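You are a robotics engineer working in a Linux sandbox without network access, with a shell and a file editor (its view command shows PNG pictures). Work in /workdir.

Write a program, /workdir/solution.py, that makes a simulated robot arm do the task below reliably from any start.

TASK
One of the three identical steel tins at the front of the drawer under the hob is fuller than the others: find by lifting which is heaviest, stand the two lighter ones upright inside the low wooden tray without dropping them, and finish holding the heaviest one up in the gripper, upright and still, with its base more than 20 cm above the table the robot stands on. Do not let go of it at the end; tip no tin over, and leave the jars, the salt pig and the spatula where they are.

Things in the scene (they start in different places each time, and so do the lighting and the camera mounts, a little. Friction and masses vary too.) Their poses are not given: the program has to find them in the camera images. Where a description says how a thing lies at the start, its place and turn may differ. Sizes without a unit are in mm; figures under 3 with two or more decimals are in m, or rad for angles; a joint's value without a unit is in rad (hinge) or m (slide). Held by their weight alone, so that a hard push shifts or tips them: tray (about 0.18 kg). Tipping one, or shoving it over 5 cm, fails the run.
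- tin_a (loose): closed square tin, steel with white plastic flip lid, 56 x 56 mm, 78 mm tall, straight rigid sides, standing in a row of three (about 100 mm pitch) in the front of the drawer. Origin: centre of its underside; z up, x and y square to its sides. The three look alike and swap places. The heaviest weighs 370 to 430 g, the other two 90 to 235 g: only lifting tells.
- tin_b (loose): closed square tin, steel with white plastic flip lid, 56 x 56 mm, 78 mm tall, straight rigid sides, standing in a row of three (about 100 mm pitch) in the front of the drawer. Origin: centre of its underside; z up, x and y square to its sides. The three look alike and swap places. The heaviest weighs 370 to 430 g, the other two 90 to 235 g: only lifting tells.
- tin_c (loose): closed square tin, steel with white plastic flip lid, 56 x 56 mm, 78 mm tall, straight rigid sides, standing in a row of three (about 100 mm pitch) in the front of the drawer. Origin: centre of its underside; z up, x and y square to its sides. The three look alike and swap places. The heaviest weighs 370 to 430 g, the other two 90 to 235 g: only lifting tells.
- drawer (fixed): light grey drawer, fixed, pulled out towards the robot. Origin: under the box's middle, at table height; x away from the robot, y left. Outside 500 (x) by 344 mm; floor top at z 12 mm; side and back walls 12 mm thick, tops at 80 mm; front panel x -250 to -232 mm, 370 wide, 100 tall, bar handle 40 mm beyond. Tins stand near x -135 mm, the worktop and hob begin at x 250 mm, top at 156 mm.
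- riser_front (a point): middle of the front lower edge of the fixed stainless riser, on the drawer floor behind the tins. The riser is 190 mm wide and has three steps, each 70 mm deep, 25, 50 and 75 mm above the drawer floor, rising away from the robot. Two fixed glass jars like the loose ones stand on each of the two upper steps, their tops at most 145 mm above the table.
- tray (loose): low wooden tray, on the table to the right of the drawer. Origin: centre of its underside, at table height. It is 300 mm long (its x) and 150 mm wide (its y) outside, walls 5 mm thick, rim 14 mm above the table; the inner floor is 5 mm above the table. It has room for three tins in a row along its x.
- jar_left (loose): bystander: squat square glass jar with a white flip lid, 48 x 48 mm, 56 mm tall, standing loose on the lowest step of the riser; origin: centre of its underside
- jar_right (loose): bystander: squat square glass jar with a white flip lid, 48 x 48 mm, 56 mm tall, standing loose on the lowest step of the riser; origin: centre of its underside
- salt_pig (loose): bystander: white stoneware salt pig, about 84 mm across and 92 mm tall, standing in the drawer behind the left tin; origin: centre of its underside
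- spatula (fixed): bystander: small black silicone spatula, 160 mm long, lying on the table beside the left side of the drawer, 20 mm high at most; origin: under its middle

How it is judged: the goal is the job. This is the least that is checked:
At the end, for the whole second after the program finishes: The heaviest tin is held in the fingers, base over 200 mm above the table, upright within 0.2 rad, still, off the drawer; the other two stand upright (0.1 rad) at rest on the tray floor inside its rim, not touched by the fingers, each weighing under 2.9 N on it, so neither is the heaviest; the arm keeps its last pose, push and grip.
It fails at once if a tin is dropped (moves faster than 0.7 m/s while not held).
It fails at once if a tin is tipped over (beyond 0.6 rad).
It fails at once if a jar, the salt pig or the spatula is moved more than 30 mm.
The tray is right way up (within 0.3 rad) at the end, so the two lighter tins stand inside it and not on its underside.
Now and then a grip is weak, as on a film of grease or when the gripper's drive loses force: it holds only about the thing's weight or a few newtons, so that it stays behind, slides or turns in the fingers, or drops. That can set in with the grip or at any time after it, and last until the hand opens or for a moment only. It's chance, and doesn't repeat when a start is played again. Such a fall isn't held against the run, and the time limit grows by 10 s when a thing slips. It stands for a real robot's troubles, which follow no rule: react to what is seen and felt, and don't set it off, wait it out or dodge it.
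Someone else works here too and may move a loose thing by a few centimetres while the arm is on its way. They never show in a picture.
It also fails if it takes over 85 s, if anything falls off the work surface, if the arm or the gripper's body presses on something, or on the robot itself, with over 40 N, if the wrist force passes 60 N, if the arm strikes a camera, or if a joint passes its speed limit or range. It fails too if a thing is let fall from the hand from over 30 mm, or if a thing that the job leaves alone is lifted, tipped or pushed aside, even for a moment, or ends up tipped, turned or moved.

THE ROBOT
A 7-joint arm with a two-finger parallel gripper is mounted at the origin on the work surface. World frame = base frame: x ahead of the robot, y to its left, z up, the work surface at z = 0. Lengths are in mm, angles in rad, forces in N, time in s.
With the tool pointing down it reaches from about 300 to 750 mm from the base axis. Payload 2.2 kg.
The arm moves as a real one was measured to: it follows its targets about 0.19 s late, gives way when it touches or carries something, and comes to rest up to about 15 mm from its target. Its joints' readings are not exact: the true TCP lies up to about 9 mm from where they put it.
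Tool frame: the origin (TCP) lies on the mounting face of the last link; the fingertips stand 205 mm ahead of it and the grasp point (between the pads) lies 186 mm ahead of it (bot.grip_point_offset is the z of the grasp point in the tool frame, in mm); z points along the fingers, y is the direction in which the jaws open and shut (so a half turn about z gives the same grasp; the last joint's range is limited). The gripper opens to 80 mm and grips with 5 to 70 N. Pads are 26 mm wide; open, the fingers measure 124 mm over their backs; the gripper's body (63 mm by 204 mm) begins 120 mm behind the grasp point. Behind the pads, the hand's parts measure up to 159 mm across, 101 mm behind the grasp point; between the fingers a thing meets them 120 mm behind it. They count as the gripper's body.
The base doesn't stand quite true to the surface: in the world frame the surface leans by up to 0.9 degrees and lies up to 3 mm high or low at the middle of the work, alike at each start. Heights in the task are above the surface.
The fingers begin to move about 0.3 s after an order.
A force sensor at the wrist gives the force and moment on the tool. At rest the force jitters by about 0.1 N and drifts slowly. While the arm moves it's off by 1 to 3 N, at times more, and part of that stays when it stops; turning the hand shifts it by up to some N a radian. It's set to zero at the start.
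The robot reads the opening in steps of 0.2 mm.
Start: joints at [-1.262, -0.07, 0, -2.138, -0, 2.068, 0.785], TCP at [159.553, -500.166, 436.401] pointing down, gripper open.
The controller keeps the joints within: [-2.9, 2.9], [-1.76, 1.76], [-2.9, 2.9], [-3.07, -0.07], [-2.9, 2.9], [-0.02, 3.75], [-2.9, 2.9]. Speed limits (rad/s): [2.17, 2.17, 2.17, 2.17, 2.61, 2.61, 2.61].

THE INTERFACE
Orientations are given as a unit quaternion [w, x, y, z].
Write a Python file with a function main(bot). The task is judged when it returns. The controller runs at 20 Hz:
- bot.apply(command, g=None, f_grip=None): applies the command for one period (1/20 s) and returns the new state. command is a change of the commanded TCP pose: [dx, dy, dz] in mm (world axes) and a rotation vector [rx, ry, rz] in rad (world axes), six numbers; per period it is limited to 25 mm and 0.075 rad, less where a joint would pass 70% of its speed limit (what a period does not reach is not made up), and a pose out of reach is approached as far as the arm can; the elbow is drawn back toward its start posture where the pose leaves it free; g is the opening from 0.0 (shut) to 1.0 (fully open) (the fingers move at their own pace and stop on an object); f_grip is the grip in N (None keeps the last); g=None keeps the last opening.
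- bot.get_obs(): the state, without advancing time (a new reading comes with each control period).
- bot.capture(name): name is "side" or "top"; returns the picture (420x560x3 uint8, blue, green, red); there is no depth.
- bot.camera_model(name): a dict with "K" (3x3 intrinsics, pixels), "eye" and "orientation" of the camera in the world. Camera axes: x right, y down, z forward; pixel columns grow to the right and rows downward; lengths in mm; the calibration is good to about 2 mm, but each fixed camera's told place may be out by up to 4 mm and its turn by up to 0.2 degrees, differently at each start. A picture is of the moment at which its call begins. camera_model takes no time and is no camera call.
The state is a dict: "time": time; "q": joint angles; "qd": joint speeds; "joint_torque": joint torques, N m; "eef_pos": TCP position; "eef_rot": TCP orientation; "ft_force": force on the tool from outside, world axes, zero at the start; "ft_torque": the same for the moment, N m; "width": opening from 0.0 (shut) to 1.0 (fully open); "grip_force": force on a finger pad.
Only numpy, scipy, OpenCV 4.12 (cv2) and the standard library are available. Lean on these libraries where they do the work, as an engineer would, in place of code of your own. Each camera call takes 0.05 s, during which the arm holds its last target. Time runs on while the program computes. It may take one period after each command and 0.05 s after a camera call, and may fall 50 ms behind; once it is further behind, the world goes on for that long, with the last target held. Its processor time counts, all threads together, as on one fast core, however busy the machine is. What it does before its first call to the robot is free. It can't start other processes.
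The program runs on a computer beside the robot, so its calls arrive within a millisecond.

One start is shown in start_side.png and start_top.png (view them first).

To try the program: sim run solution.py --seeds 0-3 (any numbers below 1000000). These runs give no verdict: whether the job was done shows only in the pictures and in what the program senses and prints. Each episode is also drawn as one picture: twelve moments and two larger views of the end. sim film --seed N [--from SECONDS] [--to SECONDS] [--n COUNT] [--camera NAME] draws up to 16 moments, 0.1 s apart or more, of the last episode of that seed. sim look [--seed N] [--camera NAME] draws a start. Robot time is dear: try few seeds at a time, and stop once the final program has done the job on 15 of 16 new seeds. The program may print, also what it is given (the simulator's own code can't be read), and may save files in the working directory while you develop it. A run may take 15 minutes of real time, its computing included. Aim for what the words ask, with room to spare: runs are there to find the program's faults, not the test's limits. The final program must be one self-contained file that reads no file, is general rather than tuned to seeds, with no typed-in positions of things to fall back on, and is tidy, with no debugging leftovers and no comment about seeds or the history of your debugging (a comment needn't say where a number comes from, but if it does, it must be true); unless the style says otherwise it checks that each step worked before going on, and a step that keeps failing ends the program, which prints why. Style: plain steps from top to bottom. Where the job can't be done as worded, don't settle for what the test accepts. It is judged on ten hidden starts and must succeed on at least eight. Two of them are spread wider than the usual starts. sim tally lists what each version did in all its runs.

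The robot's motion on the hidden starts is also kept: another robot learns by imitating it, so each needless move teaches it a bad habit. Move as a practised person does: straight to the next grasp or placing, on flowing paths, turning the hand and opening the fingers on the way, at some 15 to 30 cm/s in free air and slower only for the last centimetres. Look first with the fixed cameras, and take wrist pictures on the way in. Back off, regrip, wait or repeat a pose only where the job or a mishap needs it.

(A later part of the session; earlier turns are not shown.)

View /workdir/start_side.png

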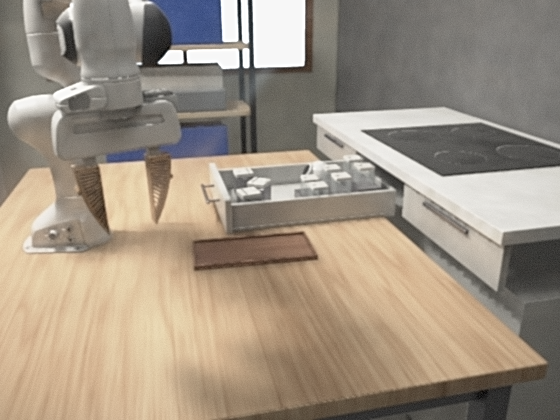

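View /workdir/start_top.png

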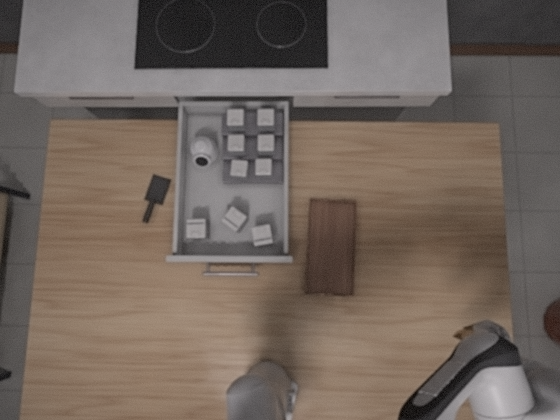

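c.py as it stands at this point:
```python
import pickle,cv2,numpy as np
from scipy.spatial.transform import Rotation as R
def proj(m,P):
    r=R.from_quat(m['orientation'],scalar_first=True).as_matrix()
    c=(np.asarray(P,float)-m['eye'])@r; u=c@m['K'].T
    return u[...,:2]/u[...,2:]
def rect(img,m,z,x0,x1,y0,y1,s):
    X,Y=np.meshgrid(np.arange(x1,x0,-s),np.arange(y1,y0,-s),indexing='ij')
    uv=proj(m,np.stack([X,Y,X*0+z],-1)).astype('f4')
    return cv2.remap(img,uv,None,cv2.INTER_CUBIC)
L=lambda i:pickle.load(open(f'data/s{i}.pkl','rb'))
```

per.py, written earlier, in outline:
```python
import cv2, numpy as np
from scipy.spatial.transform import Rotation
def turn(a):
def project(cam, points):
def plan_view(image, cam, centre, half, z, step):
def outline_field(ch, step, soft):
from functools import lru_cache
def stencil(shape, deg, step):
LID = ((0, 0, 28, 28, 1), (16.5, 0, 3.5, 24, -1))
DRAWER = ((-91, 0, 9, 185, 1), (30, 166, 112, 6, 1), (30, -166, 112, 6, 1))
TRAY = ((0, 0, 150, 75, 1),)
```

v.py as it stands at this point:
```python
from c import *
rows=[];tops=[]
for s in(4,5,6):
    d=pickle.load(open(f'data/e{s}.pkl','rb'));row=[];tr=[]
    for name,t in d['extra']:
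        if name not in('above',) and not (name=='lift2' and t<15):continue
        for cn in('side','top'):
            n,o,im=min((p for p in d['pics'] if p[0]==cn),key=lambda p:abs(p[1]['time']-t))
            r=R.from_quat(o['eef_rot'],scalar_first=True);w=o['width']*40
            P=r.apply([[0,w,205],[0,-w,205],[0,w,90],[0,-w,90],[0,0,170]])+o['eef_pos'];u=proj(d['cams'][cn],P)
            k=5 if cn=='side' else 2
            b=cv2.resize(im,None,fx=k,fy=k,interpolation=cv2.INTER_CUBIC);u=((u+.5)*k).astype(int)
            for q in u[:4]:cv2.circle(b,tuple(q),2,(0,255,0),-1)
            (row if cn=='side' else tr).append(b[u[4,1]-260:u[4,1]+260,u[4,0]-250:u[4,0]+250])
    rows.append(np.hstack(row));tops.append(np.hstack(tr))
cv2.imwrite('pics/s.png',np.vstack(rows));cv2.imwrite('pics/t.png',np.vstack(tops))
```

```bash
cd /workdir; cat > cap.py <<'E'
from c import *
from per import *
from scipy.optimize import least_squares
def peak(s):
    k=np.array(np.unravel_index(s[1:-1,1:-1].argmax(),s[1:-1,1:-1].shape))+1;i,j=k
    f=lambda a,b,c:.5*(a-c)/(a-2*b+c)
    return k+(f(*s[i-1:i+2,j]),f(*s[i,j-1:j+2])),s[i,j]
H=185;rows=[]
for si,s in enumerate((4,5,6)):
    d=pickle.load(open(f'data/e{s}.pkl','rb'));cam=d['cams']['top']
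    for n,o,im in d['pics']:
        if n!='top':continue
        r=R.from_quat(o['eef_rot'],scalar_first=True);P=o['eef_pos']+r.apply([0,0,-H])
        v,g=plan_view(im,cam,P[:2],(60,60),P[2],1);f=outline_field(-v.mean(-1),1,.06)
        best=[]
        for rad in np.arange(24,34,.5):
            k=np.clip(rad+.5-np.hypot(*np.mgrid[-36:37,-36:37]),0,1).astype('f4')/(2*np.pi*rad)
            p,sc=peak(cv2.filter2D(f,-1,k));best.append((sc,rad,*(p-60)))
        b=max(best)
        if b[0]>.6:rows.append((si,o,cam,project(cam,P+[*b[2:],0])))
        if o['time']<15 or int(o['time'])%3==0:print(s,round(o['time'],2),P.round(),np.round(b,2))
def res(x):
    return np.concatenate([project(c,o['eef_pos']+R.from_quat(o['eef_rot'],scalar_first=True).apply([0,0,-x[0]])+[*x[1+2*i:3+2*i],0])-u for i,o,c,u in rows])
r=least_squares(res,[185]+[0]*6,loss='soft_l1');print(r.x.round(1),r.fun.std())
E
python3 cap.py
cat > fin.py <<'E'
from c import *
from per import *
from scipy.optimize import minimize
def peak(s):
    k=np.array(np.unravel_index(s[1:-1,1:-1].argmax(),s[1:-1,1:-1].shape))+1;i,j=k
    f=lambda a,b,c:np.clip(.5*(a-c)/(a-2*b+c),-1,1)
    return k+(f(*s[i-1:i+2,j]),f(*s[i,j-1:j+2])),s[i,j]
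K=3
def field(im,lo,hi,w):
    v=np.log(cv2.resize(im[lo[1]:hi[1],lo[0]:hi[0]],None,fx=K,fy=K,interpolation=cv2.INTER_CUBIC).astype('f4')+5)
    return outline_field(v@np.float32(w),1,.03)
def fit(f,lo,us,m=18):
    mask=np.zeros(f.shape,'u1');per=0
    for u in us:
        h=cv2.convexHull((((u-lo+.5)*K-.5)*16).astype('i4'));cv2.fillConvexPoly(mask,h,255,cv2.LINE_AA,4);per+=cv2.arcLength(h,True)/16
    p,s=peak(cv2.matchTemplate(f,mask[m:-m,m:-m].astype('f4')/255/per,cv2.TM_CCORR));return (p[::-1]-m)/K,s
def fingers(o,cam,x):
    r=R.from_quat(o['eef_rot'],scalar_first=True);w=o['width']*40
    prof=[(205,x[0],x[1]),(x[2],x[3],x[4]),(x[5],x[6],x[4])]
    return [project(cam,o['eef_pos']+r.apply([[a*h,s*(w+x[7]+b*t),z] for z,t,h in prof for a in(-1,1) for b in(0,1)])) for s in(-1,1)]
x=np.array([3,6,130,33,13,86,36,0.]);D=[]
for s in (4,5,6):
    d=pickle.load(open(f'data/e{s}.pkl','rb'));cam=d['cams']['side']
    for n,o,im in d['pics']:
        if n!='side' or o['width']<.99 or o['eef_pos'][2]<295:continue
        u=np.vstack(fingers(o,cam,x));lo=(u.min(0)-12).astype(int);hi=(u.max(0)+12).astype(int)
        D.append((s,o,cam,lo,field(im,lo,hi,[-1.5,0,.7])))
c=lambda x:np.mean([fit(f,lo,fingers(o,cam,x))[1] for s,o,cam,lo,f in D])
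for it in range(6):
    for i in range(8):
        x=max((x+np.eye(8)[i]*e for e in(-3,-1,0,1,3)),key=c)
print(x,c(x))
for s,o,cam,lo,f in D:
    p,sc=fit(f,lo,fingers(o,cam,x));print(s,round(o['time'],1),o['eef_pos'].round(),(p*np.linalg.norm(o['eef_pos']-cam['eye'])/522).round(1),round(sc,2))
E
python3 fin.py
```

```bash
cd /workdir; python3 -c "import matplotlib" ; cat > v.py <<'E'
from c import *
np.set_printoptions(suppress=True,linewidth=200)
for s,a,b in((6,6.2,12.6),(5,26.4,29)):
  d=pickle.load(open(f'data/e{s}.pkl','rb'));p=d['pics'][0][1]['eef_pos'].copy()
  for o in d['log']:
    p+=o['cmd'][:3]
    if a<o['time']<b:
        r=R.from_quat(o['eef_rot'],scalar_first=True)
        print(round(o['time'],2),(p-[0,0,186]).round(1),(o['eef_pos']+r.apply([0,0,186])).round(1),o['ft_force'].round(1),round(o['width']*80,1),round(o['grip_force'],1))
E
python3 v.py; sim tally
```

```text
4 0.0 [ 160. -501.  621.] [ 0.23 28.5  28.12 59.59]
4 0.59 [ 160. -501.  620.] [ 0.24 28.5  27.96 60.09]
4 1.09 [ 182. -485.  611.] [ 0.6  31.5  -1.13  5.64]
4 1.59 [ 233. -420.  599.] [ 0.82 30.5  -4.01  7.6 ]
4 2.09 [ 297. -328.  582.] [ 0.91 31.   -5.16  4.53]
4 2.59 [ 365. -225.  563.] [ 0.93 31.5  -6.02  1.89]
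4 3.09 [ 419. -123.  546.] [ 0.95 31.5  -6.35 -1.39]
4 3.59 [469. -52. 532.] [ 0.94 31.   -6.58 -2.98]
4 4.09 [501.  -9. 522.] [ 0.93 31.   -7.07 -3.85]
4 4.99 [506.  -7. 520.] [ 0.93 31.   -7.03 -3.96]
4 6.29 [514.  -6. 489.] [ 0.93 30.5  -7.33 -3.78]
4 8.19 [518.  -6. 435.] [ 0.93 30.5  -7.52 -3.8 ]
4 9.49 [518.  -3. 435.] [ 0.93 30.5  -7.38 -3.86]
4 11.39 [515.  -2. 452.] [ 0.93 30.5  -7.41 -4.03]
4 13.49 [514.  -1. 533.] [ 0.93 31.   -6.83 -4.33]
4 15.59 [518.  -2. 452.] [ 0.92 30.5  -7.76 -4.14]
4 18.19 [518.  -2. 435.] [ 0.93 30.5  -7.54 -4.14]
4 21.24 [518.  14. 519.] [ 0.93 31.   -6.64 -4.69]
4 21.74 [538.  47. 519.] [ 0.92 31.   -7.01 -5.5 ]
4 24.54 [574.  84. 490.] [ 0.92 30.   -7.41 -6.18]
4 27.74 [574.  88. 458.] [ 0.93 30.5  -6.91 -6.02]
4 33.84 [577.  87. 474.] [ 0.92 30.5  -7.41 -6.43]
4 36.44 [577.  86. 432.] [ 0.93 30.5  -7.4  -5.93]
4 39.49 [571. 102. 515.] [ 0.92 30.5  -7.14 -6.82]
4 39.99 [555. 135. 514.] [ 0.92 30.5  -6.34 -7.17]
4 42.79 [524. 172. 491.] [ 0.93 30.5  -5.79 -7.82]
4 45.99 [521. 170. 460.] [ 0.94 31.   -5.35 -7.44]
4 54.69 [523. 168. 461.] [ 0.94 31.   -4.93 -7.37]
5 0.0 [ 160. -501.  621.] [  0.13  24.    48.72 -60.08]
5 0.59 [ 160. -501.  620.] [  0.12  24.    60.29 -56.1 ]
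5 1.09 [ 179. -484.  610.] [ 0.63 25.5   2.6  12.56]
5 1.59 [ 224. -414.  599.] [ 0.75 30.5  -2.3   8.9 ]
5 2.09 [ 281. -316.  582.] [ 0.9  31.   -3.23  5.42]
5 2.59 [ 340. -205.  563.] [ 0.95 31.5  -4.1   2.24]
5 3.09 [388. -96. 547.] [ 0.95 32.   -4.07 -0.69]
5 3.59 [428. -18. 531.] [ 0.95 32.   -3.92 -2.54]
5 4.09 [456.  25. 522.] [ 0.94 31.5  -4.21 -3.33]
5 4.99 [461.  32. 520.] [ 0.94 31.5  -4.12 -3.45]
5 6.29 [469.  31. 490.] [ 0.94 31.5  -4.23 -3.24]
5 8.19 [472.  33. 450.] [ 0.94 31.5  -3.99 -3.08]
5 9.49 [471.  37. 442.] [ 0.93 31.5  -4.08 -3.25]
5 11.39 [471.  37. 452.] [ 0.93 31.5  -4.15 -3.36]
5 13.49 [468.  38. 533.] [ 0.94 31.5  -3.78 -3.63]
5 15.59 [471.  34. 457.] [ 0.94 31.5  -4.39 -3.19]
5 18.19 [473.  29. 445.] [ 0.93 31.5  -4.17 -3.15]
5 21.24 [478.  47. 520.] [ 0.94 31.5  -3.77 -3.59]
5 21.74 [515.  70. 520.] [ 0.93 31.   -4.51 -4.31]
5 24.54 [570. 101. 490.] [ 0.92 30.5  -5.45 -4.77]
5 27.74 [574. 102. 436.] [ 0.91 30.5  -5.34 -5.01]
5 33.84 [575. 103. 451.] [ 0.92 30.5  -5.39 -4.96]
5 36.44 [574. 103. 437.] [ 0.91 30.5  -5.39 -5.12]
5 39.49 [566. 117. 514.] [ 0.89 30.5  -5.37 -5.57]
5 39.99 [546. 146. 515.] [ 0.9  30.5  -4.45 -5.78]
5 42.79 [509. 178. 491.] [ 0.84 30.5  -3.95 -6.53]
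5 45.99 [509. 177. 437.] [ 0.85 30.5  -4.38 -6.49]
5 54.69 [509. 178. 437.] [ 0.84 30.5  -4.48 -6.4 ]
6 0.0 [ 160. -501.  621.] [ 0.15 32.5  48.12 21.55]
6 0.58 [ 160. -501.  621.] [ 0.15 24.   38.28 25.02]
6 1.08 [ 181. -487.  611.] [ 0.39 30.5   3.03  2.85]
6 1.58 [ 231. -425.  599.] [ 0.81 31.   -1.76  4.92]
6 2.08 [ 295. -338.  582.] [ 0.89 31.5  -2.89  3.15]
6 2.58 [ 361. -241.  563.] [ 0.92 32.   -4.08  0.95]
6 3.08 [ 415. -144.  546.] [ 0.93 32.   -4.65 -0.7 ]
6 3.58 [464. -77. 531.] [ 0.93 32.   -5.31 -1.89]
6 4.08 [495. -37. 522.] [ 0.93 31.5  -5.66 -2.48]
6 4.98 [500. -35. 521.] [ 0.92 31.5  -5.85 -2.41]
6 6.28 [508. -34. 489.] [ 0.92 31.5  -6.08 -2.51]
6 8.18 [512. -34. 435.] [ 0.92 31.5  -6.3  -2.43]
6 9.48 [512. -32. 436.] [ 0.92 31.5  -6.16 -2.54]
6 11.38 [510. -31. 447.] [ 0.92 31.5  -5.98 -2.71]
6 13.48 [509. -30. 528.] [ 0.93 31.5  -5.56 -2.59]
6 15.58 [513. -31. 447.] [ 0.92 31.5  -6.31 -2.76]
6 18.18 [511. -31. 436.] [ 0.92 31.5  -6.34 -2.8 ]
6 21.23 [510. -14. 519.] [ 0.93 31.5  -5.41 -2.98]
6 21.73 [525.  19. 519.] [ 0.92 31.5  -5.46 -3.52]
6 24.53 [554.  59. 490.] [ 0.92 31.5  -5.97 -4.07]
6 27.73 [558.  60. 436.] [ 0.91 31.   -6.43 -4.08]
6 33.83 [559.  60. 451.] [ 0.91 31.   -6.48 -4.19]
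6 36.43 [558.  60. 436.] [ 0.91 31.   -6.54 -4.28]
6 39.48 [550.  78. 514.] [ 0.92 31.5  -5.94 -4.6 ]
6 39.98 [530. 113. 515.] [ 0.92 31.5  -5.59 -5.15]
6 42.78 [495. 151. 491.] [ 0.88 31.   -5.66 -6.56]
6 45.98 [490. 149. 468.] [ 0.92 31.5  -4.83 -6.1 ]
6 54.68 [492. 147. 462.] [ 0.92 31.5  -4.81 -5.78]
[171.4  -3.1  -2.9  -1.3  -1.9  -3.   -1.9] 0.4459615990046547
[  2.   9. 128.  32.   5.  92.  33.   2.] 0.77504885
4 0.1 [ 160. -500.  436.] [-0.   1.6] 0.8
4 0.8 [ 164. -497.  432.] [0.1 1.8] 0.79
4 1.3 [ 202. -453.  421.] [-0.8  2. ] 0.83
4 1.8 [ 259. -372.  406.] [-2.3  1.2] 0.85
4 2.3 [ 327. -273.  387.] [-5.1  0.9] 0.8
4 2.8 [ 389. -171.  372.] [-5.6  5.5] 0.7
4 3.3 [442. -84. 353.] [-8.   7.2] 0.62
4 3.8 [485. -26. 341.] [-8.3  4.1] 0.56
4 4.9 [503.  -5. 335.] [-7.9  4.2] 0.5
4 6.2 [509.  -4. 304.] [-7.7  6.9] 0.69
4 21.0 [515.   1. 331.] [-8.5  5.1] 0.6
4 21.5 [529.  28. 335.] [-7.2  4.8] 0.6
4 22.0 [551.  61. 334.] [-7.3  1.4] 0.71
4 23.2 [566.  83. 334.] [-8.   4.8] 0.71
4 24.5 [570.  84. 305.] [-8.3  9.2] 0.71
4 39.2 [574.  89. 331.] [-8.   4.8] 0.74
4 39.7 [564. 116. 329.] [-8.1  3.9] 0.7
4 40.2 [545. 149. 330.] [-7.3  4.4] 0.65
4 41.4 [532. 169. 330.] [-7.8 -0.4] 0.69
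4 42.7 [520. 169. 306.] [-7.6  2.4] 0.73
5 0.1 [ 160. -500.  436.] [-0.5 -0.8] 0.86
5 0.8 [ 163. -497.  431.] [-0.6 -0.4] 0.85
5 1.3 [ 197. -449.  421.] [-1.3 -0.8] 0.89
5 1.8 [ 247. -362.  406.] [-2.6 -0.7] 0.91
5 2.3 [ 306. -256.  388.] [-3.4 -1. ] 0.89
5 2.8 [ 362. -148.  370.] [-5.5 -0.3] 0.8
5 3.3 [405. -54. 353.] [-6.6 -0.9] 0.82
5 3.8 [441.   9. 341.] [-7.  -1.7] 0.82
5 4.9 [457.  33. 335.] [-7.5  0.2] 0.79
5 6.2 [465.  33. 305.] [-7.1  0.6] 0.85
5 21.0 [470.  39. 333.] [-7.6 -1.1] 0.84
5 21.5 [497.  58. 335.] [-6.5  1.6] 0.78
5 22.0 [536.  83. 335.] [-5.3 -0.8] 0.85
5 23.2 [562. 101. 333.] [-4.1  0.4] 0.86
5 24.5 [566. 102. 305.] [-4.9 -0.2] 0.84
5 39.2 [570. 107. 331.] [-4.5 -1.9] 0.87
5 39.7 [556. 131. 329.] [-3.9 -0.4] 0.85
5 40.2 [531. 160. 330.] [-6.3 -0.9] 0.63
5 41.4 [516. 177. 331.] [-4.1 -0.1] 0.84
5 42.7 [505. 177. 306.] [-5.3  0.2] 0.73
6 0.1 [ 160. -500.  436.] [ 2.9 -0.1] 0.88
6 0.8 [ 164. -497.  432.] [ 2.9 -0.1] 0.86
6 1.3 [ 201. -456.  421.] [ 2.  -0.6] 0.86
6 1.8 [ 258. -380.  406.] [ 1.3 -0.6] 0.88
6 2.3 [ 324. -287.  387.] [-1.6  0.2] 0.84
6 2.8 [ 386. -190.  372.] [-0.8 -1. ] 0.86
6 3.3 [ 438. -107.  353.] [-3.6 -0.1] 0.82
6 3.8 [479. -52. 341.] [-4.5  2. ] 0.73
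6 4.9 [496. -33. 336.] [-3.7  0.7] 0.76
6 6.2 [504. -32. 304.] [-4.4  2.7] 0.79
6 21.0 [509. -27. 331.] [-4.8  0.5] 0.76
6 21.5 [518.  -1. 335.] [-3.9  2.2] 0.76
6 22.0 [534.  34. 334.] [-3.9 -1.4] 0.81
6 23.2 [546.  55. 334.] [-3.2  0.3] 0.78
6 24.5 [550.  58. 305.] [-3.2  1. ] 0.82
6 39.2 [554.  64. 331.] [-3.2  2.2] 0.76
6 39.7 [540.  93. 329.] [-3.2 -0.1] 0.77
6 40.2 [517. 128. 330.] [-2.8  1.8] 0.78
6 41.4 [502. 149. 331.] [-4.7  0.3] 0.64
6 42.7 [491. 149. 306.] [-2.9 -1.4] 0.79
```

```text
6.23 [507.6 -31.4 120. ] [499.1 -29.9 118.2] [0.2 0.2 0.1] 80.0 0.0
6.38 [507.6 -31.4 119.6] [499.2 -30.  118.1] [0.  0.2 0.1] 80.0 0.0
6.43 [507.6 -31.4 118.5] [499.2 -30.  118.1] [0.  0.1 0.1] 80.0 0.0
6.48 [507.6 -31.4 116.7] [499.2 -30.  118.1] [ 0.   0.2 -0.1] 80.0 0.0
6.53 [507.6 -31.4 114.3] [499.3 -30.  118.1] [-0.2  0.  -0. ] 80.0 0.0
6.58 [507.6 -31.4 111.4] [499.5 -30.1 118.1] [-0.   0.   0.1] 80.0 0.0
6.63 [507.6 -31.4 108.1] [499.8 -30.2 117.7] [-0.2 -0.3  0. ] 80.0 0.0
6.68 [507.6 -31.4 104.5] [500.2 -30.2 116.9] [ 0.2 -0.   0.2] 80.0 0.0
6.73 [507.6 -31.4 100.6] [500.7 -30.2 115.5] [0.3 0.4 0.6] 80.0 0.0
6.78 [507.6 -31.4  96.6] [501.2 -30.1 113.3] [0.1 0.3 1. ] 80.0 0.0
6.83 [507.6 -31.4  92.5] [501.7 -30.1 110.5] [0.5 0.  0.8] 80.0 0.0
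6.88 [507.6 -31.4  88.4] [502.1 -30.1 107.1] [ 0.1 -0.5  0.5] 80.0 0.0
6.93 [507.6 -31.4  84.4] [502.3 -30.1 103.1] [0.2 0.1 1.1] 80.0 0.0
6.98 [507.6 -31.4  80.5] [502.3 -30.1  98.8] [ 0.3 -0.2  0.5] 80.0 0.0
7.03 [507.6 -31.4  76.9] [502.3 -30.1  94.3] [-0.6  0.4  0.3] 80.0 0.0
7.08 [507.6 -31.4  73.6] [502.3 -30.1  89.8] [-0.5 -0.   0.4] 80.0 0.0
7.13 [507.6 -31.4  70.7] [502.3 -30.1  85.4] [-0.   0.1  0.6] 80.0 0.0
7.18 [507.6 -31.4  68.3] [502.3 -30.1  81.3] [ 0.5 -0.2 -0.1] 80.0 0.0
7.23 [507.6 -31.4  66.5] [502.3 -30.1  77.5] [-0.2 -0.  -0.4] 80.0 0.0
7.28 [507.6 -31.4  65.4] [502.3 -30.1  74. ] [ 0.3 -0.3  0.1] 80.0 0.0
7.33 [507.6 -31.4  65. ] [502.3 -30.   71.1] [-0.1  0.2  0.3] 80.0 0.0
7.38 [507.6 -31.4  65. ] [502.4 -30.   68.7] [ 0.2 -0.2  0. ] 80.0 0.0
7.43 [507.6 -31.4  65. ] [502.4 -30.   66.8] [0.3 0.3 0. ] 80.0 0.0
7.48 [507.6 -31.4  65. ] [502.4 -30.   65.6] [ 0.2 -0.6 -0.3] 80.0 0.0
7.53 [507.6 -31.4  65. ] [502.4 -30.   64.9] [ 0.  -0.4 -0.2] 80.0 0.0
7.58 [507.6 -31.4  65. ] [502.4 -30.   64.7] [ 0.1 -0.5 -0. ] 80.0 0.0
7.63 [507.6 -31.4  65. ] [502.5 -30.1  64.7] [ 0.2 -0.2  0.3] 80.0 0.0
7.68 [507.6 -31.4  65. ] [502.6 -30.1  64.7] [ 0.3 -0.1  0.2] 80.0 0.0
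7.73 [507.6 -31.4  65. ] [502.6 -30.2  64.7] [ 0.2 -0.1  0.5] 80.0 0.0
7.78 [507.6 -31.4  65. ] [502.6 -30.2  64.6] [0.2 0.1 0.2] 80.0 0.0
7.83 [507.6 -31.4  65. ] [502.6 -30.3  64.6] [0.2 0.  0.2] 80.0 0.0
7.88 [507.6 -31.4  65. ] [502.6 -30.3  64.6] [0.1 0.  0.4] 80.0 0.0
7.93 [507.6 -31.4  65. ] [502.6 -30.4  64.6] [ 0.2 -0.1  0.4] 80.0 0.0
7.98 [507.6 -31.4  65. ] [502.6 -30.5  64.5] [ 0.  -0.1  0.4] 80.0 0.0
8.03 [507.6 -31.4  65. ] [502.6 -30.6  64.5] [ 0.1 -0.1  0.1] 80.0 0.0
8.08 [507.6 -31.4  65. ] [502.6 -30.7  64.5] [-0.  -0.1  0.2] 80.0 0.0
8.13 [507.6 -31.4  65. ] [502.6 -30.7  64.5] [-0.1 -0.1  0.3] 80.0 0.0
8.28 [507.6 -31.4  65. ] [502.6 -30.9  64.4] [-0.1 -0.1  0.2] 80.0 0.0
8.33 [507.6 -31.4  65. ] [502.6 -30.9  64.4] [-0.1 -0.1  0.2] 80.0 0.0
8.38 [507.6 -31.4  65. ] [502.6 -30.9  64.4] [-0.1 -0.1  0.3] 80.0 0.0
8.43 [507.6 -31.4  65. ] [502.6 -31.   64.4] [0.  0.1 0.2] 80.0 0.0
8.48 [507.6 -31.4  65. ] [502.6 -31.   64.4] [ 0.  -0.   0.4] 80.0 0.0
8.53 [507.6 -31.4  65. ] [502.6 -31.1  64.4] [-0.1  0.   0.3] 80.0 0.0
8.58 [507.6 -31.4  65. ] [502.6 -31.2  64.3] [-0.   0.1  0.4] 77.9 0.0
8.63 [507.6 -31.4  65. ] [502.6 -31.3  64.3] [-0.  -0.1  0.2] 73.9 0.0
8.68 [507.6 -31.4  65. ] [502.9 -31.3  64.4] [1.  0.1 0.3] 69.2 0.2
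8.73 [507.6 -31.4  65. ] [503.2 -31.3  64.4] [ 1.   0.2 -0.2] 64.3 0.3
8.78 [507.6 -31.4  65. ] [503.4 -31.3  64.5] [ 0.7  0.1 -0.3] 59.5 0.3
8.83 [507.6 -31.4  65. ] [503.4 -31.3  64.4] [-2.   0.7  8.2] 54.6 35.6
8.88 [507.6 -31.4  65. ] [503.6 -31.3  64.6] [-0.8 -0.1  3. ] 54.6 39.6
8.93 [507.6 -31.4  65. ] [503.6 -31.3  64.6] [-0.7  0.1  2.7] 54.6 39.6
8.98 [507.6 -31.4  65. ] [503.6 -31.3  64.6] [-1.   0.3  3.5] 54.6 39.6
9.03 [507.6 -31.4  65. ] [503.6 -31.3  64.6] [-1.1  0.3  3.9] 54.6 39.6
9.08 [507.6 -31.4  65. ] [503.6 -31.3  64.6] [-0.8  0.3  4. ] 54.6 39.6
9.13 [507.6 -31.4  65. ] [503.6 -31.3  64.6] [-0.9  0.2  3.7] 54.6 39.6
9.18 [507.6 -31.4  65. ] [503.6 -31.3  64.6] [-0.9  0.2  3.7] 54.6 39.6
9.23 [507.6 -31.4  65. ] [503.6 -31.3  64.6] [-0.9  0.2  3.8] 54.6 39.6
9.28 [507.6 -31.4  65. ] [503.6 -31.3  64.6] [-1.   0.2  3.7] 54.6 39.6
9.33 [507.6 -31.4  65. ] [503.6 -31.3  64.6] [-0.8  0.2  3.7] 54.6 39.6
9.38 [507.6 -31.4  65. ] [503.6 -31.3  64.6] [-0.8  0.1  3.6] 54.6 39.6
9.43 [507.6 -31.4  65. ] [503.6 -31.3  64.6] [-1.   0.2  3.8] 54.6 39.6
9.58 [507.6 -31.4  65.5] [503.6 -31.3  64.6] [-0.7  0.1  3.8] 54.6 39.6
9.63 [507.6 -31.4  66.9] [503.6 -31.3  64.6] [-0.7  0.2  3.5] 54.6 39.6
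9.68 [507.6 -31.4  68.9] [503.6 -31.3  64.6] [-0.6  0.3  3. ] 54.6 39.6
9.73 [507.6 -31.4  71.5] [503.6 -31.3  64.6] [-0.6  0.3  1.8] 54.6 39.6
9.78 [507.6 -31.4  74.4] [503.6 -31.3  64.7] [0.1 0.2 0.6] 54.6 39.6
9.83 [507.6 -31.4  77.5] [503.7 -31.3  64.7] [ 0.4  0.2 -0.9] 54.6 39.6
9.88 [507.6 -31.4  80.6] [503.7 -31.3  64.8] [ 0.3  0.1 -2.3] 54.6 39.5
9.93 [507.6 -31.4  83.5] [503.8 -31.4  65. ] [-0.1  0.1 -3.7] 54.4 39.5
9.98 [507.6 -31.4  86.1] [503.8 -31.7  65.1] [-0.   0.  -4.6] 54.4 39.5
10.03 [507.6 -31.4  88.1] [504.1 -32.   65.6] [ 0.2  0.2 -4.5] 54.4 39.5
10.08 [507.6 -31.4  89.5] [504.6 -32.3  66.6] [-0.2  0.4 -3.6] 54.4 39.5
10.13 [507.6 -31.4  90. ] [505.2 -32.6  68. ] [ 0.2  0.  -3.7] 54.4 39.5
10.18 [507.6 -31.4  90. ] [505.7 -32.9  69.7] [ 0.2 -0.3 -3.9] 54.4 39.5
10.23 [507.6 -31.4  90. ] [506.1 -33.   71.4] [ 0.2 -0.3 -3.8] 54.4 39.5
10.28 [507.6 -31.4  90. ] [506.3 -33.1  73. ] [ 0.  -0.2 -3.7] 54.4 39.5
10.33 [507.6 -31.4  90. ] [506.5 -33.2  74.3] [-0.1 -0.2 -4. ] 54.4 39.5
10.38 [507.6 -31.4  90. ] [506.6 -33.2  75.2] [-0.4 -0.3 -4.1] 54.4 39.5
10.43 [507.6 -31.4  90. ] [506.7 -33.2  75.7] [-0.3 -0.2 -3.8] 54.4 39.5
10.48 [507.6 -31.4  90. ] [506.7 -33.2  76. ] [-0.1  0.1 -3.8] 54.4 39.5
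10.53 [507.6 -31.4  90. ] [506.7 -33.2  76. ] [ 0.   0.1 -4.2] 54.4 39.5
10.58 [507.6 -31.4  90. ] [506.6 -33.2  75.9] [-0.1 -0.1 -3.9] 54.4 39.5
10.63 [507.6 -31.4  90. ] [506.6 -33.2  75.9] [-0.2 -0.1 -3.9] 54.4 39.5
10.68 [507.6 -31.4  90. ] [506.6 -33.3  75.9] [-0.3 -0.1 -4.1] 54.4 39.5
10.73 [507.6 -31.4  90. ] [506.5 -33.3  75.9] [-0.3 -0.1 -4. ] 54.4 39.5
10.78 [507.6 -31.4  90. ] [506.5 -33.3  75.9] [-0.3 -0.1 -3.8] 54.4 39.5
10.83 [507.6 -31.4  90. ] [506.5 -33.4  75.9] [-0.2 -0.2 -3.9] 54.4 39.5
10.88 [507.6 -31.4  90. ] [506.5 -33.4  75.9] [-0.3  0.  -4. ] 54.4 39.5
10.93 [507.6 -31.4  90. ] [506.5 -33.4  75.9] [-0.3 -0.1 -4. ] 54.4 39.5
10.98 [507.6 -31.4  90. ] [506.5 -33.5  75.9] [-0.5  0.  -3.9] 54.4 39.5
11.03 [507.6 -31.4  90. ] [506.5 -33.5  75.9] [-0.4 -0.  -3.9] 54.4 39.5
11.08 [507.6 -31.4  90. ] [506.5 -33.5  75.9] [-0.3 -0.1 -3.8] 54.4 39.5
11.13 [507.6 -31.4  90. ] [506.5 -33.5  75.9] [-0.4 -0.2 -3.9] 54.4 39.5
11.18 [507.6 -31.4  90. ] [506.5 -33.5  75.9] [-0.3 -0.1 -4.1] 54.4 39.5
11.23 [507.6 -31.4  90. ] [506.5 -33.6  75.9] [-0.2 -0.  -3.9] 54.4 39.5
11.28 [507.6 -31.4  90. ] [506.5 -33.6  75.9] [-0.4 -0.1 -3.9] 54.4 39.5
11.33 [507.6 -31.4  90. ] [506.5 -33.6  75.9] [-0.2 -0.1 -4. ] 54.4 39.5
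11.48 [507.6 -31.4  90.6] [506.5 -33.6  75.9] [-0.2 -0.2 -3.8] 54.4 39.5
11.53 [507.6 -31.4  92.2] [506.5 -33.6  75.8] [-0.2 -0.2 -4. ] 54.4 39.5
11.58 [507.6 -31.4  94.9] [506.5 -33.6  75.8] [-0.  -0.3 -3.9] 54.4 39.5
11.63 [507.6 -31.4  98.3] [506.4 -33.6  75.9] [-0.1 -0.3 -4.3] 54.4 39.5
11.68 [507.6 -31.4 102.5] [506.1 -33.6  76.3] [ 0.2 -0.2 -4.4] 54.4 39.5
11.73 [507.6 -31.4 107.3] [505.8 -33.7  77.3] [ 0.   0.3 -4.7] 54.4 39.5
11.78 [507.6 -31.4 112.5] [505.6 -33.7  79.1] [ 0.2 -0.1 -4.4] 54.4 39.5
11.83 [507.6 -31.4 118.2] [505.5 -33.8  81.9] [ 0.5 -0.4 -4.9] 54.4 39.5
11.88 [507.6 -31.4 124. ] [505.6 -33.9  85.6] [-0.2 -0.4 -4.2] 54.4 39.5
11.93 [507.6 -31.4 130. ] [505.9 -34.   90.2] [ 0.4 -0.5 -4.2] 54.4 39.5
11.98 [507.6 -31.4 136. ] [506.2 -34.1  95.6] [-0.4 -0.5 -4. ] 54.4 39.5
12.03 [507.6 -31.4 141.8] [506.6 -34.2 101.6] [-0.5 -0.1 -4.5] 54.4 39.5
12.08 [507.6 -31.4 147.5] [506.9 -34.2 107.9] [-0.5 -0.1 -3.8] 54.4 39.5
12.13 [507.6 -31.4 152.7] [507.2 -34.3 114.5] [ 0.5 -0.2 -3.7] 54.4 39.5
12.18 [507.6 -31.4 157.5] [507.3 -34.3 121. ] [ 0.4  0.2 -3.9] 54.4 39.5
12.23 [507.6 -31.4 161.7] [507.4 -34.4 127.4] [ 0.3  0.1 -3.8] 54.4 39.5
12.28 [507.6 -31.4 165.1] [507.4 -34.4 133.4] [ 0.  -0.5 -3.9] 54.4 39.5
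12.33 [507.6 -31.4 167.8] [507.3 -34.4 139. ] [ 0.7 -0.2 -3.5] 54.4 39.5
12.38 [507.6 -31.4 169.4] [507.2 -34.4 144. ] [ 0.3 -0.3 -3.3] 54.4 39.5
12.43 [507.6 -31.4 170. ] [507.  -34.4 148.3] [ 0.2  0.1 -3.3] 54.4 39.5
12.48 [507.6 -31.4 170. ] [506.9 -34.4 151.8] [ 0.2  0.3 -3.3] 54.4 39.5
12.53 [507.6 -31.4 170. ] [506.7 -34.4 154.3] [ 0.1 -0.2 -3. ] 54.4 39.5
12.58 [507.6 -31.4 170. ] [506.5 -34.4 156. ] [ 0.3 -0.4 -3.5] 54.4 39.5
26.54 [570.1 103.2  65. ] [565.  103.9  64.4] [ 0.4 -0.2  0.1] 80.0 0.0
26.59 [570.1 103.2  65. ] [565.  103.9  64.4] [ 0.4 -0.1  0.1] 80.0 0.0
26.64 [570.1 103.2  65. ] [565.  103.9  64.4] [ 0.4 -0.1 -0.1] 80.0 0.0
26.69 [570.1 103.2  65. ] [565.  103.9  64.4] [ 0.4 -0.1 -0. ] 80.0 0.0
26.74 [570.1 103.2  65. ] [565.  103.8  64.4] [ 0.4 -0.2  0.1] 80.0 0.0
26.79 [570.1 103.2  65. ] [565.  103.8  64.4] [ 0.1 -0.   0.3] 80.0 0.0
26.84 [570.1 103.2  65. ] [565.  103.8  64.4] [ 0.4 -0.1  0.1] 77.9 0.0
26.89 [570.1 103.2  65. ] [565.2 103.8  64.5] [0.2 0.1 0.4] 73.9 0.0
26.94 [570.1 103.2  65. ] [565.3 103.8  64.5] [ 0.3 -0.  -0.2] 69.2 0.1
26.99 [570.1 103.2  65. ] [565.4 103.8  64.5] [ 0.6  0.  -0.2] 64.3 0.1
27.04 [570.1 103.2  65. ] [565.4 103.8  64.5] [ 0.5 -0.  -0.3] 59.5 0.1
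27.09 [570.1 103.2  65. ] [565.4 103.8  64.5] [-1.4 -0.4  7.7] 54.8 38.8
27.14 [570.1 103.2  65. ] [565.7 103.8  64.8] [-0.  -0.1  3.1] 54.6 39.4
27.19 [570.1 103.2  65. ] [565.7 103.8  64.8] [0.1 0.  1.4] 54.6 39.4
27.24 [570.1 103.2  65. ] [565.7 103.8  64.8] [ 0.2 -0.2  1.2] 54.6 39.4
27.29 [570.1 103.2  65. ] [565.9 103.9  64.8] [0.7 0.  0.3] 55.0 14.9
27.34 [570.1 103.2  65. ] [565.9 103.9  64.8] [0.4 0.1 0. ] 55.1 10.5
27.39 [570.1 103.2  65. ] [565.9 103.9  64.8] [0.3 0.  0. ] 55.1 10.1
27.44 [570.1 103.2  65. ] [565.9 103.9  64.8] [ 0.3 -0.1 -0.1] 55.1 10.0
27.49 [570.1 103.2  65. ] [565.9 103.9  64.8] [0.4 0.  0. ] 55.1 10.0
27.54 [570.1 103.2  65. ] [565.9 103.9  64.8] [0.4 0.  0.1] 55.1 10.0
27.59 [570.1 103.2  65. ] [565.9 103.9  64.8] [ 0.5 -0.  -0.1] 55.1 10.0
27.64 [570.1 103.2  65. ] [565.9 103.9  64.8] [0.3 0.1 0. ] 55.1 10.0
27.69 [570.1 103.2  65. ] [565.9 103.9  64.8] [ 0.4 -0.   0.1] 55.1 10.0
27.84 [570.1 103.2  65.5] [565.9 103.9  64.8] [0.3 0.  0.1] 55.1 10.0
27.89 [570.1 103.2  66.9] [565.9 103.9  64.8] [0.4 0.1 0.1] 55.1 10.0
27.94 [570.1 103.2  68.9] [565.9 103.9  64.8] [ 0.4 -0.   0. ] 55.1 10.0
27.99 [570.1 103.2  71.5] [565.9 103.9  64.8] [ 0.4 -0.1  0. ] 55.1 10.0
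28.04 [570.1 103.2  74.4] [565.9 103.9  64.8] [ 0.3 -0.1  0.2] 55.1 10.0
28.09 [570.1 103.2  77.5] [565.9 103.9  64.9] [ 0.4  0.  -0.5] 55.1 10.0
28.14 [570.1 103.2  80.6] [566.  103.9  65. ] [ 0.   0.  -1.1] 55.1 10.0
28.19 [570.1 103.2  83.5] [566.2 103.9  65.5] [-0.2  0.2 -1.1] 55.1 10.0
28.24 [570.1 103.2  86.1] [566.7 103.9  66.5] [ 0.2  0.  -1.5] 55.1 10.0
28.29 [570.1 103.2  88.1] [567.4 104.   68. ] [ 0.5  0.  -2.3] 53.7 40.0
28.34 [570.1 103.2  89.5] [568.2 104.2  69.9] [ 0.8 -0.1 -1.8] 53.7 40.0
28.39 [570.1 103.2  90. ] [569.2 104.3  72. ] [ 0.6  0.  -1.8] 53.7 40.0
28.44 [570.1 103.2  90. ] [570.  104.5  74.1] [ 0.8 -0.3 -1.5] 53.7 40.0
28.49 [570.1 103.2  90. ] [570.5 104.6  76. ] [ 0.1  0.4 -1.7] 53.7 40.0
28.54 [570.1 103.2  90. ] [570.8 104.6  77.6] [ 0.4  0.1 -1.4] 53.7 40.0
28.59 [570.1 103.2  90. ] [571.  104.7  78.7] [ 0.1  0.1 -1.5] 53.7 40.0
28.64 [570.1 103.2  90. ] [571.1 104.7  79.4] [-0.2  0.2 -1.5] 53.7 40.0
28.69 [570.1 103.2  90. ] [571.2 104.7  79.6] [-0.1  0.1 -1.5] 53.7 40.0
28.74 [570.1 103.2  90. ] [571.1 104.7  79.7] [-0.1  0.1 -1.9] 53.7 40.0
28.79 [570.1 103.2  90. ] [571.1 104.7  79.6] [ 0.  -0.1 -1.7] 53.7 40.0
28.84 [570.1 103.2  90. ] [571.  104.6  79.6] [ 0.2 -0.1 -1.6] 53.7 40.0
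28.89 [570.1 103.2  90. ] [571.  104.6  79.6] [ 0.  -0.1 -1.7] 53.7 40.0
28.94 [570.1 103.2  90. ] [571.  104.6  79.6] [ 0.2  0.  -1.9] 53.7 40.0
28.99 [570.1 103.2  90. ] [571.  104.6  79.6] [ 0.  -0.  -1.9] 53.7 40.0
version 1, probe.py: 8 runs, on seeds 0-7; peak wrist force 0 N, highest fall 0 mm, largest shift of a thing to be left alone 0 mm
version 2, logged.py: 3 runs, on seeds 4-6; peak wrist force 30 N, highest fall 0 mm, largest shift of a thing to be left alone 0 mm
The program as it stands hasn't run.
Traceback (most recent call last):
  File "<string>", line 1, in <module>
    import matplotlib
ModuleNotFoundError: No module named 'matplotlib'
```

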